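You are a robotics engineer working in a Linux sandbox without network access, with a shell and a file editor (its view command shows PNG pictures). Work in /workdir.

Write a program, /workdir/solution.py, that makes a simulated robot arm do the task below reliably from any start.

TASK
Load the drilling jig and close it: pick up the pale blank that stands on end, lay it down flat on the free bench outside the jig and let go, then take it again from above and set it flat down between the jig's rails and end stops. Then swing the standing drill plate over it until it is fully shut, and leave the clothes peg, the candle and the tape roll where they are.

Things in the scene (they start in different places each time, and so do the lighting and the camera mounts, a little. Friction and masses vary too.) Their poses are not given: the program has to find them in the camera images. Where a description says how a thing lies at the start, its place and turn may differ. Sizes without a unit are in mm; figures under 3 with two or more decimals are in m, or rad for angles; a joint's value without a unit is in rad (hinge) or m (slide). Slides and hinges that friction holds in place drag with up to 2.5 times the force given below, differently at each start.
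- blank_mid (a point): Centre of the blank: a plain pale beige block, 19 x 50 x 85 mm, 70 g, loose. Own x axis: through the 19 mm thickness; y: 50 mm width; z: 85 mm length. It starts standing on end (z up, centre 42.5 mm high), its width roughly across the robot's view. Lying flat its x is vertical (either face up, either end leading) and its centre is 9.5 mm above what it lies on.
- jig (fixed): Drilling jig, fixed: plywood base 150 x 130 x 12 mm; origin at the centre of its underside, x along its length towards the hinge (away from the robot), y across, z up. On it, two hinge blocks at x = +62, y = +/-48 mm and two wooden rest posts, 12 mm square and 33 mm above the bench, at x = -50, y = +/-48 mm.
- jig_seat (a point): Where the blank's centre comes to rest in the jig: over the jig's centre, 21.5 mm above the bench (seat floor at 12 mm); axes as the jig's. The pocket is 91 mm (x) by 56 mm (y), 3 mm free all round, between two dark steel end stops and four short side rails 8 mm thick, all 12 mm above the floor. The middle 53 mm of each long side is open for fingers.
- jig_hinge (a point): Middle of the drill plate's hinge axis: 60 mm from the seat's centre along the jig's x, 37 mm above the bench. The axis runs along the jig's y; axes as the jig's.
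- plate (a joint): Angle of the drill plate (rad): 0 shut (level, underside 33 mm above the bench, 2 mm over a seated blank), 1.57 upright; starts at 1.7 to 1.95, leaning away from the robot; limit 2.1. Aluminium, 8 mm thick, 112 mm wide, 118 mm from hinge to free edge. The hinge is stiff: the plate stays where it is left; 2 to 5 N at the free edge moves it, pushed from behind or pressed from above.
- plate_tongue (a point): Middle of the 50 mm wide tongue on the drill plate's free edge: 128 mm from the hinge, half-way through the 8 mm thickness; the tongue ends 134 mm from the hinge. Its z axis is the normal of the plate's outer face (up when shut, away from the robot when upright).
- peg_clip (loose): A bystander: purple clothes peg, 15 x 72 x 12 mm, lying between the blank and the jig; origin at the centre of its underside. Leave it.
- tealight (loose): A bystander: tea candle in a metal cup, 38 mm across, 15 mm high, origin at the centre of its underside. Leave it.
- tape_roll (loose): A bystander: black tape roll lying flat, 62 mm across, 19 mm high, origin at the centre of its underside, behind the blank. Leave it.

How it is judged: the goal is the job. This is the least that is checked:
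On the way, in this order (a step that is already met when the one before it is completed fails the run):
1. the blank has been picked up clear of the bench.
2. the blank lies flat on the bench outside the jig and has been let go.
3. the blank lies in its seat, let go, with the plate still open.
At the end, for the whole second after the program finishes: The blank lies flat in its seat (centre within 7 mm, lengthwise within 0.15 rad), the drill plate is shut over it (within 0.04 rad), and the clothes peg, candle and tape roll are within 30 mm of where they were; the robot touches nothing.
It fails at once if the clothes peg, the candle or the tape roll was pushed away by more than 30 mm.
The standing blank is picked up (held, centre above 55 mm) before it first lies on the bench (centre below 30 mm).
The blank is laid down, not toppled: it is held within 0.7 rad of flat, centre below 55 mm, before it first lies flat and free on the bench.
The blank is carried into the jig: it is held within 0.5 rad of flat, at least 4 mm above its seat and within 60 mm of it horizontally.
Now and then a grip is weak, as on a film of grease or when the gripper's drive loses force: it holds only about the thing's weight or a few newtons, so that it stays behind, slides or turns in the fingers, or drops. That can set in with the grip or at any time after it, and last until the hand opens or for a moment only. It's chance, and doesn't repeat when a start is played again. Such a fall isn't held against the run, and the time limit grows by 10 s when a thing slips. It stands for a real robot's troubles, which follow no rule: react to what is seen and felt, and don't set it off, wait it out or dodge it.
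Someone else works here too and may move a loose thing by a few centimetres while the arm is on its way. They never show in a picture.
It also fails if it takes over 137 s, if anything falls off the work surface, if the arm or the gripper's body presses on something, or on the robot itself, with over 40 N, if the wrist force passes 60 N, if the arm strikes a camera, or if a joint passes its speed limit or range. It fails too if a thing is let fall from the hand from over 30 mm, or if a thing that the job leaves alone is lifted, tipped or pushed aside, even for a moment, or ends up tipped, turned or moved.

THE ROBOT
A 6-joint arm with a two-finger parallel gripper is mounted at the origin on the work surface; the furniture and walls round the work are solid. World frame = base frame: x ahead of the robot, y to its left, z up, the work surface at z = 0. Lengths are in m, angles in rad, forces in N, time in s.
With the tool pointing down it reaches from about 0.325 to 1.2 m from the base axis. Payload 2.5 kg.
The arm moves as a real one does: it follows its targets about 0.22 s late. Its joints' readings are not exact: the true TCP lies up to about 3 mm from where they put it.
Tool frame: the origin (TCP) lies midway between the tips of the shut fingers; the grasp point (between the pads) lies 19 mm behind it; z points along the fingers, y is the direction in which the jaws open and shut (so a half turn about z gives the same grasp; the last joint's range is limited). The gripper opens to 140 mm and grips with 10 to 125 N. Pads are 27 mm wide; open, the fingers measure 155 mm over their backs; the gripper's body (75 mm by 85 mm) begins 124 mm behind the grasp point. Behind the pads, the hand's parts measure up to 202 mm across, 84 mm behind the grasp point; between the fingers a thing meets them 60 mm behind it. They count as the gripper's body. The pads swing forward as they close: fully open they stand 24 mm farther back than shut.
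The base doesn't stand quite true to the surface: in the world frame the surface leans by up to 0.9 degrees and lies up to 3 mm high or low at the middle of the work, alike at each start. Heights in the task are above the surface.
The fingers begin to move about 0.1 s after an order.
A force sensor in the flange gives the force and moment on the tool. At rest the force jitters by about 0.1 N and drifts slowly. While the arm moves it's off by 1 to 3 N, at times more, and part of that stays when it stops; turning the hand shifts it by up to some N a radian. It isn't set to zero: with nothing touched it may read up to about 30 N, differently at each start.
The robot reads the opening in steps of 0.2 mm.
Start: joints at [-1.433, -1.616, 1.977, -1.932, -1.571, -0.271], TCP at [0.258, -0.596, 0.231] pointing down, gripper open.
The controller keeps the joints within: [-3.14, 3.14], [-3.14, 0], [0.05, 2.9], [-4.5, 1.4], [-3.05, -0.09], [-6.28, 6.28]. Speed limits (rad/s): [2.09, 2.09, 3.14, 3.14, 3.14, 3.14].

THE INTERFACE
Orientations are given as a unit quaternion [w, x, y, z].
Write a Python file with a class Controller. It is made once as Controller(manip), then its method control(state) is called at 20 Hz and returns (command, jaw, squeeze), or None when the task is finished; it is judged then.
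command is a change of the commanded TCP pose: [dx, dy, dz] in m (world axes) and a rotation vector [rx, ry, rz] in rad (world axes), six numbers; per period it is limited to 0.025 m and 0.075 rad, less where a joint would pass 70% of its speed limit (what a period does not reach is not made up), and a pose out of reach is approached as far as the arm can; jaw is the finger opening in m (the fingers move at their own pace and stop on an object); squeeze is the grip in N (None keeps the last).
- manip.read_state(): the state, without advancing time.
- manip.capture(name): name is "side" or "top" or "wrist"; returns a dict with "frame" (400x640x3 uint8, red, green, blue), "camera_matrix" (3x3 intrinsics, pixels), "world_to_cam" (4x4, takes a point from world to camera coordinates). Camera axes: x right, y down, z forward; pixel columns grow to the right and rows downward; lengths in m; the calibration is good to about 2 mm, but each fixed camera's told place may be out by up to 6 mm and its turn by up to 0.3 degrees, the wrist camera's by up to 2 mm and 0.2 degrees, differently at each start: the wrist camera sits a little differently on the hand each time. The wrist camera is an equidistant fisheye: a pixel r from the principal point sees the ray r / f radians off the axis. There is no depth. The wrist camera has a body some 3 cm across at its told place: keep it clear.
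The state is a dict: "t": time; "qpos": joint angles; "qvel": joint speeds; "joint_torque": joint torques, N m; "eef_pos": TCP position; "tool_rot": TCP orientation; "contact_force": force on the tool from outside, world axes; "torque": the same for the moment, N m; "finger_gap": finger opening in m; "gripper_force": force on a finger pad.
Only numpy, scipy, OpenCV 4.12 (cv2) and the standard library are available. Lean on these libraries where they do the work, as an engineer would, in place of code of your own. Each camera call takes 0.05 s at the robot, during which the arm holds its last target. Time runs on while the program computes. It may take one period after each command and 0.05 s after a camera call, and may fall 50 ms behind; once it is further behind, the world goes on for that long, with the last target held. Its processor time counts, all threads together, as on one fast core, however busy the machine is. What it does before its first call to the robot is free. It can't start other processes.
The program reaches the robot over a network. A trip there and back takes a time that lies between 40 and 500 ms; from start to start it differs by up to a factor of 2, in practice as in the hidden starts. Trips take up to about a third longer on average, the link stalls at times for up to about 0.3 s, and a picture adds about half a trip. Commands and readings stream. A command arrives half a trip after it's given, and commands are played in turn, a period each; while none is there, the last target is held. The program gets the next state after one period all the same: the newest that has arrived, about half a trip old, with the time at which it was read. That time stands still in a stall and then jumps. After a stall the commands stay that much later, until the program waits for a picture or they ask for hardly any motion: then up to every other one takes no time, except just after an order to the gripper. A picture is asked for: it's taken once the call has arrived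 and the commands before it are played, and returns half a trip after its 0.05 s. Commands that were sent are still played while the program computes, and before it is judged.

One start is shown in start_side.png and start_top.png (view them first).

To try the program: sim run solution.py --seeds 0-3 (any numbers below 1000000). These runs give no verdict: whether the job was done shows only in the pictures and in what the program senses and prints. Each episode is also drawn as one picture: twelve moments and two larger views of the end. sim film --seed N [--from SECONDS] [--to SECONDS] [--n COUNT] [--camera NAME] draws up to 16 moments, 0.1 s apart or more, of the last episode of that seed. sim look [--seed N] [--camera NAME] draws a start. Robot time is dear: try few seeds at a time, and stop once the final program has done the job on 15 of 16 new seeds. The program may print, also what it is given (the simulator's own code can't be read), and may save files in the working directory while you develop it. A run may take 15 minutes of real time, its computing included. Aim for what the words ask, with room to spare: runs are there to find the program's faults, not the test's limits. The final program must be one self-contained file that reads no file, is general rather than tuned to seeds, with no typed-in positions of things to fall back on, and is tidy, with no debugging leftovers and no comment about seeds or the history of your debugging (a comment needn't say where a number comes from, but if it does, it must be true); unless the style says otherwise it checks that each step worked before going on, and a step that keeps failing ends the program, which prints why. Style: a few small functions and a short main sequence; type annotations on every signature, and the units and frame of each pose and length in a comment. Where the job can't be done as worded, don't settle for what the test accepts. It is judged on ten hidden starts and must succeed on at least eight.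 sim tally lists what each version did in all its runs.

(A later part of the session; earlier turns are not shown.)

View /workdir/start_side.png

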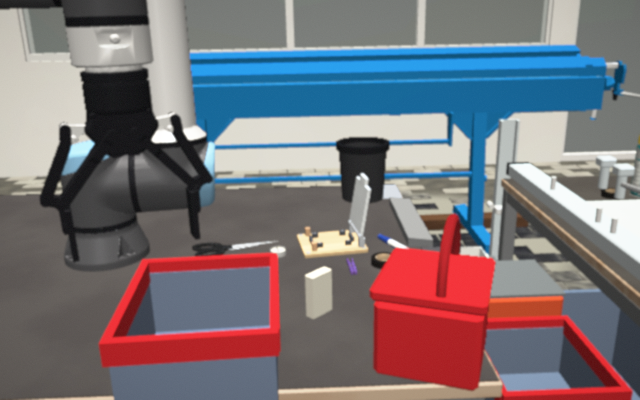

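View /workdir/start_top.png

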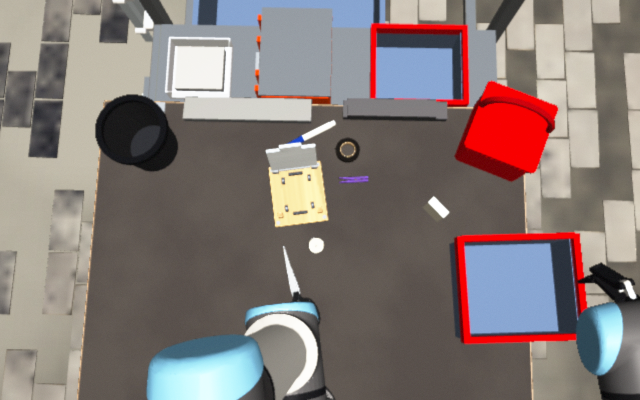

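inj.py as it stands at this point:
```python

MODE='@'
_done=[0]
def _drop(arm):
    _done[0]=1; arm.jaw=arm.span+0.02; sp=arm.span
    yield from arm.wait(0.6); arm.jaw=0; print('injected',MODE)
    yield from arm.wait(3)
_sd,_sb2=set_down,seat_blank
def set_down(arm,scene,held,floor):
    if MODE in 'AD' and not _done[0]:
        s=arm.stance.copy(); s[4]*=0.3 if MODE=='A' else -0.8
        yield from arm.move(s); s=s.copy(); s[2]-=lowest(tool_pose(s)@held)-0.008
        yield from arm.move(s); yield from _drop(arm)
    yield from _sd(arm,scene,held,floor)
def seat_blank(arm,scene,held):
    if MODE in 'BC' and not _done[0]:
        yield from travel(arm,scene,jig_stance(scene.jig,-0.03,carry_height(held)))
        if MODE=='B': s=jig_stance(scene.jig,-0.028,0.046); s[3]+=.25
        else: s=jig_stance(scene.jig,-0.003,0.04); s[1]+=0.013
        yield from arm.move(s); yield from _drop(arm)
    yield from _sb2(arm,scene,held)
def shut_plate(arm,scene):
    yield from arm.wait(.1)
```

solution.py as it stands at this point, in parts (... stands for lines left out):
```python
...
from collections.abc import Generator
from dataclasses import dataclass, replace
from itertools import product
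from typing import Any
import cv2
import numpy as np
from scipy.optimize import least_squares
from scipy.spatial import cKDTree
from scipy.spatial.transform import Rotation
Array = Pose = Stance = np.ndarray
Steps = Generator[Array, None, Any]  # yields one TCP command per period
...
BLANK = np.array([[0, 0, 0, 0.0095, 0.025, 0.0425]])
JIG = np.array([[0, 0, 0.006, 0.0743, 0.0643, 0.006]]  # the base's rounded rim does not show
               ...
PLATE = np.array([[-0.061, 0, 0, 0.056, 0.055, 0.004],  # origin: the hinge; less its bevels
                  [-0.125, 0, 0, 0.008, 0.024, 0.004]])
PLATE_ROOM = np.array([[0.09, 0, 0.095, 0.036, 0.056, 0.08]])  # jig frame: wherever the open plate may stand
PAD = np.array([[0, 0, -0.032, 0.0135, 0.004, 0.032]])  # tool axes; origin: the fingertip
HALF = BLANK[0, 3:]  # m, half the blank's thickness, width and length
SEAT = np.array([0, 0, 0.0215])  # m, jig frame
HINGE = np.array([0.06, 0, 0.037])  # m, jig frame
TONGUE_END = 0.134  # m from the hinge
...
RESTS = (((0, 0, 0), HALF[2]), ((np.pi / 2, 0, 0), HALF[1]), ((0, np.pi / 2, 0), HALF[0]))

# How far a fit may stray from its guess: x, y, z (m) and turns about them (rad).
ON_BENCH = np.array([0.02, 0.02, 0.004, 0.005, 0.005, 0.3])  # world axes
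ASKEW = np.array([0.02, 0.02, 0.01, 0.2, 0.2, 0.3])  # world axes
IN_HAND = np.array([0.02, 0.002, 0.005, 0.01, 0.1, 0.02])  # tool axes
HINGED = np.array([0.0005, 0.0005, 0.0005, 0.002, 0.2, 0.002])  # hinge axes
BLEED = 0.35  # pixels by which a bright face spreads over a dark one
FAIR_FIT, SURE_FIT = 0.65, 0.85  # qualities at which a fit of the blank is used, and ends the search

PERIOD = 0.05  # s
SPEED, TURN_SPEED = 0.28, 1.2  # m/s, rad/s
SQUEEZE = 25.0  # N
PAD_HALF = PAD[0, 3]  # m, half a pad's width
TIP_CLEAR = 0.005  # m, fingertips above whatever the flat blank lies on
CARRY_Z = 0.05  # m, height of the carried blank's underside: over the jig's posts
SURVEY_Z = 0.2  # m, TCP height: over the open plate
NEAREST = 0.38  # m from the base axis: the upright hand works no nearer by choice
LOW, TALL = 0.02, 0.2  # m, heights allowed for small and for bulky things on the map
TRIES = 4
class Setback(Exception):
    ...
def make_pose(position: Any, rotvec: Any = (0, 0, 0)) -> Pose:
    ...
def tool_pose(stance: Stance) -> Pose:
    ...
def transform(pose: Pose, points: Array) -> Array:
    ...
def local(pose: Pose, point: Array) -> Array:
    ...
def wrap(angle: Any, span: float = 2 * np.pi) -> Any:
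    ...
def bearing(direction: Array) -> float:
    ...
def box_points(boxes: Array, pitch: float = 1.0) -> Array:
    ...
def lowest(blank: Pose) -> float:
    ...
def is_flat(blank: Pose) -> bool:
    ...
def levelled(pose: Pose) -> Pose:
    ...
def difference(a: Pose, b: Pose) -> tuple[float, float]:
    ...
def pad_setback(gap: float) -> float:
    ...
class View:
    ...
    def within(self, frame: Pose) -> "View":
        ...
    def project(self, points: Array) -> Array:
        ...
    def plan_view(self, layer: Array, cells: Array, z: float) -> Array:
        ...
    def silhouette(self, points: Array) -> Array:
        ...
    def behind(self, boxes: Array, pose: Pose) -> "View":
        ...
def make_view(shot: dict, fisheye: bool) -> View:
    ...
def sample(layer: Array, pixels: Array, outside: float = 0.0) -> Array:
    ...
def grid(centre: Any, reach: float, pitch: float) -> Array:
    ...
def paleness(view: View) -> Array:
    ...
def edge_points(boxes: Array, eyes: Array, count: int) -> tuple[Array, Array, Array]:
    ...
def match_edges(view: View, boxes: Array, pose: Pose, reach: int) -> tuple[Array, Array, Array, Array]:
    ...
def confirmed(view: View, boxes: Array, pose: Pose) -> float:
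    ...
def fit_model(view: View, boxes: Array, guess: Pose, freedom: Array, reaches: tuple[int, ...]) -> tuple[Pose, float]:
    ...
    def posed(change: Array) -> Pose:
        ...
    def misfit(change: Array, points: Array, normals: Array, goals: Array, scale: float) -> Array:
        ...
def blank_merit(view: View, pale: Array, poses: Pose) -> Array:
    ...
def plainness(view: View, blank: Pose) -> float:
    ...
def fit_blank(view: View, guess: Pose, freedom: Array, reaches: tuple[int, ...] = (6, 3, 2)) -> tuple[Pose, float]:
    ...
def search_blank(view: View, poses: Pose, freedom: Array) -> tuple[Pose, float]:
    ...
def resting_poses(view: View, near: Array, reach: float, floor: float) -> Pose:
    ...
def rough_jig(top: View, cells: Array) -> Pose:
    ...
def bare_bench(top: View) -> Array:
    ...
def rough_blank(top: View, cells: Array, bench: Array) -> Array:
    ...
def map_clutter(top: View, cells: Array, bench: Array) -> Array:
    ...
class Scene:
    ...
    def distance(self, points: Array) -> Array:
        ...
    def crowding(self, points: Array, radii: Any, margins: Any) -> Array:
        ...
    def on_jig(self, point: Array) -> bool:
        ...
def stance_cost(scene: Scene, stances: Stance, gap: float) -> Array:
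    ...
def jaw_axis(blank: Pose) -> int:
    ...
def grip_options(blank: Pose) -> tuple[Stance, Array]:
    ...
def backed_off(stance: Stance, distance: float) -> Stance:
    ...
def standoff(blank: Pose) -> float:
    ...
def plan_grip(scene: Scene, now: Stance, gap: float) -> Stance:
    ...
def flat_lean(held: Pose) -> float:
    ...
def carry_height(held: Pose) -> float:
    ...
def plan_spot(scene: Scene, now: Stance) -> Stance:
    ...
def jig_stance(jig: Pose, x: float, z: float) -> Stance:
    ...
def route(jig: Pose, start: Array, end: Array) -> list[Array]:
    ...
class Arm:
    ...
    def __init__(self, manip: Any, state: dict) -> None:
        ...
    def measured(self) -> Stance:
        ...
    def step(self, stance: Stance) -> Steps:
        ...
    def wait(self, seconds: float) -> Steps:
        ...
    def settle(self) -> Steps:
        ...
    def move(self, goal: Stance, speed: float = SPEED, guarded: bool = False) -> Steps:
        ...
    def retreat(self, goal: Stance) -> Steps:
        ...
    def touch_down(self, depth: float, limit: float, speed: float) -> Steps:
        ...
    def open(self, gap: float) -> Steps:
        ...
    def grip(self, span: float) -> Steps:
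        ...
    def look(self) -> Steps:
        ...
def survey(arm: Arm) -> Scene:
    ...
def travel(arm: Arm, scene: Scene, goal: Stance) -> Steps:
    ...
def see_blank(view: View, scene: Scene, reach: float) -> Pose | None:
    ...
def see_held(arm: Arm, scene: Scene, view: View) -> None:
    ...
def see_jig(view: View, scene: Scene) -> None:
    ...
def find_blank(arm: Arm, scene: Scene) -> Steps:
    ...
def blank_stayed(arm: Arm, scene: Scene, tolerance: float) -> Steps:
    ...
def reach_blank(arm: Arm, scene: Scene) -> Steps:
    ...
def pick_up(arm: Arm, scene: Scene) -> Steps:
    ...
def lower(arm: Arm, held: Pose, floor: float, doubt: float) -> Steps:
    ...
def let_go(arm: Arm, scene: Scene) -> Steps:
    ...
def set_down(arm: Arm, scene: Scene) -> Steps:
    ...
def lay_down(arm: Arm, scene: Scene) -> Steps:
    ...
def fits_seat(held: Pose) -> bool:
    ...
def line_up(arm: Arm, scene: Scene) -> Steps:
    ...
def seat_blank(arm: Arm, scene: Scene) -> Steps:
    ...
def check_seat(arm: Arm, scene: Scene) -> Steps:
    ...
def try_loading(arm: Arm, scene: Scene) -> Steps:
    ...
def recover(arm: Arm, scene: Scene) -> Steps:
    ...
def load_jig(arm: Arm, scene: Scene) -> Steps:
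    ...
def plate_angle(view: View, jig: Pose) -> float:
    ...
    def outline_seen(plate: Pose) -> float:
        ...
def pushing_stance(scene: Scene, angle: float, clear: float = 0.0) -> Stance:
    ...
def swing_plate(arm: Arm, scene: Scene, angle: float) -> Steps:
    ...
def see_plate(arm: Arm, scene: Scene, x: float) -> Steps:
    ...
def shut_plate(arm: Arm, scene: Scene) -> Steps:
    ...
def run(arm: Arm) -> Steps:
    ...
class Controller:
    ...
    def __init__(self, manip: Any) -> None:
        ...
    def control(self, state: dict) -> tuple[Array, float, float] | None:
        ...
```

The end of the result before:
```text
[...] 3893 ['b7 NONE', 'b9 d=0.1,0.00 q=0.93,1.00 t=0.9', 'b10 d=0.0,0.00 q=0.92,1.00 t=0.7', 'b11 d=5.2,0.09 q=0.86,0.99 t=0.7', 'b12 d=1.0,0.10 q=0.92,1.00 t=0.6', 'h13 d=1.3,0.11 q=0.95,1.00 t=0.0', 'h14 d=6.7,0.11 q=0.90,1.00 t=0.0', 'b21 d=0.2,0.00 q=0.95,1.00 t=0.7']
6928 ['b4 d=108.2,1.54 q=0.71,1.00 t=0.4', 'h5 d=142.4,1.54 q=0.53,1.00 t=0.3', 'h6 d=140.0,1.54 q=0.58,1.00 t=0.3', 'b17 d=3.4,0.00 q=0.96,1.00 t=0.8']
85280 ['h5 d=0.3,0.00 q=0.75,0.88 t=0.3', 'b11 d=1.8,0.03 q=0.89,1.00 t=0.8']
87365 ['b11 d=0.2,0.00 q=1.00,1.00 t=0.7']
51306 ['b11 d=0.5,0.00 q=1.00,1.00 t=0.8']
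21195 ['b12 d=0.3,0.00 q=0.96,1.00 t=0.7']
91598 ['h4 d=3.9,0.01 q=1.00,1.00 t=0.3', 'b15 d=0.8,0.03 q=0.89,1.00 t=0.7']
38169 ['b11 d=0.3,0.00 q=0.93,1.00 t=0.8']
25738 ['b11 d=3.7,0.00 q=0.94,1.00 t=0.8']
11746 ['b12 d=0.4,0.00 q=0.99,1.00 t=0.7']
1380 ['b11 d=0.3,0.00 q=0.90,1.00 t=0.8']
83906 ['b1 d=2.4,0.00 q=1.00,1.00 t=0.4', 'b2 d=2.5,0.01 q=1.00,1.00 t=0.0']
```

```bash
cd /workdir; python3 - <<'E'
import pickle,numpy as np,cv2,solution as S,viz
ims=[]
for r,ids in(('15546',(7,)),('3893',(7,)),('6928',(4,)),('85280',(5,))):
    L=pickle.load(open(f'd/r{r}.pkl','rb'))
    for k,i,p,j in L['ev']:
        if i in ids:
            v=S.make_view(L['shots'][i][0],True);im=viz.base(v,2);im[...,1]+=(cv2.resize(v.hidden,None,fx=2,fy=2)*40).astype(np.uint8);viz.draw(im,v,S.BLANK,p,k=2);ims.append(im[180:720,480:900]);print(r,S.plainness(v,p),S.confirmed(v,S.BLANK,p),S.fit_blank(v,S.levelled(p),S.ON_BENCH,(8,5,3,2))[1])
cv2.imwrite('m.png',np.hstack(ims))
E
```

View /workdir/m.png

```text
15546 0.0 0.0 0.0
3893 0.0 0.0 0.0
6928 1.0 0.0 0.0
85280 0.8802421574023115 0.7341772151898734 0.6190070965094899
```

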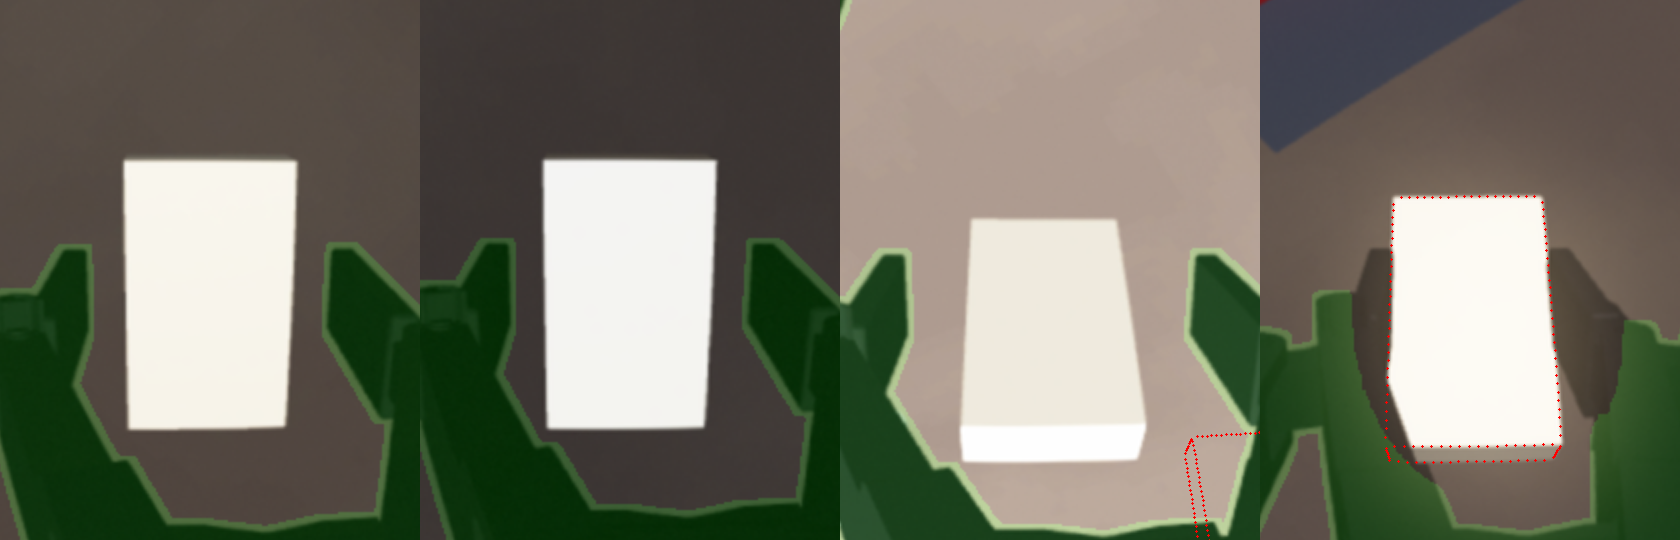

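```bash
cd /workdir; sed -i 's/FAIR_FIT, SURE_FIT = 0.65/FAIR_FIT, SURE_FIT = 0.7/' solution.py; python3 - <<'E'
import numpy as np,solution as S
np.set_printoptions(precision=4,suppress=True)
for rv,h in S.RESTS[:2]:
    b=S.make_pose((.5,-.1,h),(0,0,.3))@S.make_pose((0,0,0),rv);st,c=S.grip_options(b);span=2*S.HALF[S.jaw_axis(b)]
    for g in st[[0,4,5,9]]:
        held=np.linalg.inv(S.tool_pose(g))@b;l=S.flat_lean(held);z=-S.lowest(S.tool_pose(np.array([0,0,0,0,l]))@held)
        pad=lambda z,l:z+S.pad_setback(span)*np.cos(l)-.0135*abs(np.sin(l))
        print(span,g,'pad at pick %.4f lay lean %.2f pad at lay %.4f'%(pad(g[2],g[4]),l,pad(z,l)))
E
sed -i 's/def set_down(arm,scene,held,floor)/def set_down(arm,scene)/; s/_sd(arm,scene,held,floor)/_sd(arm,scene)/; s/def seat_blank(arm,scene,held)/def seat_blank(arm,scene)/; s/_sb2(arm,scene,held)/_sb2(arm,scene)/; s/@held)/@scene.held)/; s/carry_height(held)/carry_height(scene.held)/; /^def shut_plate/,$d' inj.py
for p in B:3 C:6; do (cat solution.py dbg.py; sed "s/@'/${p%:*}'/" inj.py) > dev.py; sim run dev.py --seeds ${p#*:} | cut -c1-170; done
```

```text
0.05 [ 0.5035 -0.0989  0.0311  0.3    -0.7854] pad at pick 0.0230 lay lean 0.79 pad at lay 0.0050
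0.05 [ 0.5066 -0.098   0.0307  0.3    -0.4363] pad at pick 0.0268 lay lean 1.13 pad at lay 0.0050
0.05 [ 0.4965 -0.1011  0.0311  0.3     0.7854] pad at pick 0.0230 lay lean -0.79 pad at lay 0.0050
0.05 [ 0.4934 -0.102   0.0307  0.3     0.4363] pad at pick 0.0268 lay lean -1.13 pad at lay 0.0050
0.085 [ 0.5001 -0.1     0.0099 -2.8416 -0.7854] pad at pick 0.0055 lay lean 0.79 pad at lay 0.0050
0.085 [ 0.4955 -0.1014  0.0084 -2.8416 -0.4363] pad at pick 0.0093 lay lean 1.13 pad at lay 0.0050
0.085 [ 0.4999 -0.1     0.0099 -2.8416  0.7854] pad at pick 0.0055 lay lean -0.79 pad at lay 0.0050
0.085 [ 0.5045 -0.0986  0.0084 -2.8416  0.4363] pad at pick 0.0093 lay lean -1.13 pad at lay 0.0050
seed 3: ran (119.88 s, 3.38 s of it while the program computed)
  peaks (forces smoothed over 0.04 s; joint_speed as a share of its limit): {'wrist_N': 26.17, 'joint_speed': 0.43}; upsets: ['blank was moved 25 mm at 3.0 s']
  printed:
    4.2 see_blank #1 ('[ 468.1349 -111.8798   44.6805] up=[ 0. -0.  1.] yaw=-1.837', 0.93, 1.0) cpu0.38
    8.0 see_blank #2 ('[ 467.6777 -110.4911   39.8134] up=[-0.001  0.     1.   ] yaw=-1.840', 0.98, 1.0) cpu0.03
    11.8 see_blank #3 ('[ 467.3882 -110.4791   40.0227] up=[-0.001  0.001  1.   ] yaw=-1.849', 0.98, 1.0) cpu0.02
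    14.3 see_held #4 (array([-11.0001,   0.5927,  -4.8272]), -0.856, 0.95, 1.0) cpu0.02
    14.3 plan_spot #4 [ 0.4472 -0.2205  0.0836  0.7784 -0.856 ] cpu0.12
    19.6 see_held #5 (array([-11.0001,   0.5927,  -4.8272]), -0.856, 0.98, 1.0) cpu0.02
    25.5 lower (-0.0017061084328696841, np.float64(-0.0025048877608180864))
    29.0 see_blank #6 ('[ 456.1127 -211.6518    7.8102] up=[-1.    -0.     0.001] yaw=2.350', 1.0, 1.0) cpu0.02
    32.2 see_blank #7 ('[ 456.4138 -211.2574    6.8913] up=[-1.    -0.001  0.001] yaw=2.349', 1.0, 1.0) cpu0.02
    34.7 see_held #8 (array([-0.4914,  0.069 , -5.6089]), -0.001, 0.91, 1.0) cpu0.02
    injected B
    38.4 s: the blank slipped out of the fingers
    42.1 see_blank #9 ('[504.2677  90.293   28.7079] up=[-0.982 -0.029 -0.184] yaw=1.952', 1.0, 1.0) cpu0.85
    42.1 see_jig #9 ('[522.2543  95.8935  -3.948 ] up=[-0.002 -0.001  1.   ] yaw=1.629', 0.82) cpu0.12
    45.1 see_blank #10 ('[503.6408  90.281   27.6929] up=[-0.982 -0.019 -0.188] yaw=1.950', 1.0, 1.0) cpu0.70
    51.8 see_blank #11 ('[503.6203  90.2406  27.3142] up=[-0.983 -0.022 -0.183] yaw=1.948', 0.99, 1.0) cpu0.71
    54.7 see_held #12 (array([ 0.034 , -0.0299, -6.1492]), 0.184, 0.98, 1.0) cpu0.02
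    54.7 plan_spot #12 [ 0.4829 -0.1969  0.0615  0.3788  0.1842] cpu0.08
    57.8 see_held #13 (array([ 0.034 , -0.0299, -6.1492]), 0.184, 0.89, 1.0) cpu0.02
    64.0 lower (-0.0013108078961926607, np.float64(-0.003948000627992289))
    66.9 see_blank #14 ('[ 481.6253 -197.3008    7.7921] up=[-1.    -0.     0.001] yaw=1.944', 1.0, 1.0) cpu0.02
    70.1 see_blank #15 ('[ 481.6098 -197.2673    7.5961] up=[-1.    -0.001  0.002] yaw=1.941', 1.0, 1.0) cpu0.02
    71.7 s: the blank slipped out of the fingers
    75.2 see_blank #16 ('[ 480.0937 -193.4426   11.2721] up=[-1.  0. -0.] yaw=1.939', 1.0, 1.0) cpu0.03
    77.1 see_blank #17 ('[ 479.4324 -192.453     8.0677] up=[-1.    -0.     0.001] yaw=1.938', 1.0, 1.0) cpu0.02
    80.4 see_blank #18 ('[ 479.4604 -192.38      7.5743] up=[-1.    -0.001  0.002] yaw=1.939', 1.0, 1.0) cpu0.02
    82.9 see_held #19 (array([-0.2138,  0.6455, -5.2576]), -0.015, 1.0, 1.0) cpu0.02
    86.2 see_held #20 (array([-0.2138,  0.6455, -5.2576]), -0.015, 0.91, 1.0) cpu0.03
    86.2 see_jig #20 ('[521.6779  95.8573  -2.9115] up=[-0.001 -0.     1.   ] yaw=1.629', 0.97) cpu0.10
    88.7 see_held #21 (array([-0.2138,  0.6455, -5.2576]), -0.015, 0.97, 1.0) cpu0.02
    88.7 see_jig #21 ('[521.5464  95.9334  -3.4683] up=[-0.003 -0.002  1.   ] yaw=1.628', 0.91) cpu0.10
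    94.4 lower (0.00857601171953851, np.float64(0.008531714253435694))
    97.2 see_blank #22 ('[522.2676  95.8465  19.6989] up=[-1.     0.    -0.001] yaw=1.629', 0.89, 1.0) cpu0.02
    97.2 see_jig #22 ('[521.6572  95.9184  -3.6229] up=[-0.004 -0.     1.   ] yaw=1.628', 0.77) cpu0.11
    97.2 check_seat (True, array([ 0.5123, -0.111 , 23.324 ]), (0.0018978468809228172, 0.003213044662895887))
    100.1 plate_angle #23 (1.6945270002795356, 0.6168831168831169) cpu0.51
    113.9 swing_plate [-0.0396 -0.0002  0.0414]
    117.4 plate_angle #24 (0.013808255105496986, 0.7686567164179104) cpu0.60
    Done: the blank is seated and the plate is shut.
    d/r15546.pkl
seed 3 drawn, picture: /workdir/pics/film_19_3.png
1 run
seed 6: ran (66.2 s, 1.18 s of it while the program computed)
  peaks (forces smoothed over 0.04 s; joint_speed as a share of its limit): {'wrist_N': 23.19, 'joint_speed': 0.63}
  printed:
    3.7 see_blank #1 ('[ 514.217  -271.5382   47.0472] up=[-0.  0.  1.] yaw=1.669', 0.98, 1.0) cpu0.02
    8.0 see_blank #2 ('[ 514.2856 -268.803    43.0007] up=[-0.001 -0.001  1.   ] yaw=1.672', 1.0, 1.0) cpu0.02
    11.8 see_blank #3 ('[ 514.4468 -268.8443   43.4093] up=[-0.001 -0.     1.   ] yaw=1.667', 1.0, 1.0) cpu0.02
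    14.2 see_held #4 (array([10.6127,  1.2355, -5.3126]), 0.951, 1.0, 1.0) cpu0.03
    14.2 plan_spot #4 [ 0.6316 -0.2712  0.0848 -0.1603  0.9506] cpu0.15
    18.0 see_held #5 (array([ 9.7184,  1.092 , -0.2189]), 0.933, 0.87, 1.0) cpu0.02
    24.9 lower (0.0005888076905407966, np.float64(0.0008937298229163004))
    28.3 see_blank #6 ('[ 621.2636 -269.5941   11.5238] up=[ 1. -0. -0.] yaw=1.406', 1.0, 1.0) cpu0.03
    31.4 see_blank #7 ('[ 621.3654 -269.6549   10.3596] up=[ 1.    -0.    -0.002] yaw=1.402', 1.0, 1.0) cpu0.02
    33.7 see_held #8 (array([-0.1322,  1.1175, -4.3639]), -0.013, 0.98, 1.0) cpu0.03
    injected C
    37.8 s: the blank slipped out of the fingers
    41.3 see_blank #9 ('[482.9063 147.9478  20.2904] up=[-1. -0.  0.] yaw=1.493', 0.9, 1.0) cpu0.03
    41.3 see_jig #9 ('[484.2108 147.9583  -3.8582] up=[-0.     0.001  1.   ] yaw=1.535', 0.86) cpu0.13
    43.2 see_blank #10 ('[482.0828 147.7621  21.0391] up=[-1.    -0.     0.001] yaw=1.495', 0.86, 1.0) cpu0.03
    43.2 see_jig #10 ('[483.8314 147.9215  -3.7308] up=[-0.001  0.     1.   ] yaw=1.537', 0.91) cpu0.09
    43.2 check_seat (True, array([-1.7753, -0.2087, 24.7676]), (0.0037245735768753068, 0.042369896646350415))
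    46.0 plate_angle #11 (1.918158821479231, 0.4025974025974026) cpu0.59
    60.5 swing_plate [-0.0401 -0.0001  0.0409]
    63.9 plate_angle #12 (0.02032376657224506, 0.7703703703703704) cpu0.47
    Done: the blank is seated and the plate is shut.
    d/r30056.pkl
seed 6 drawn, picture: /workdir/pics/film_20_6.png
1 run
```

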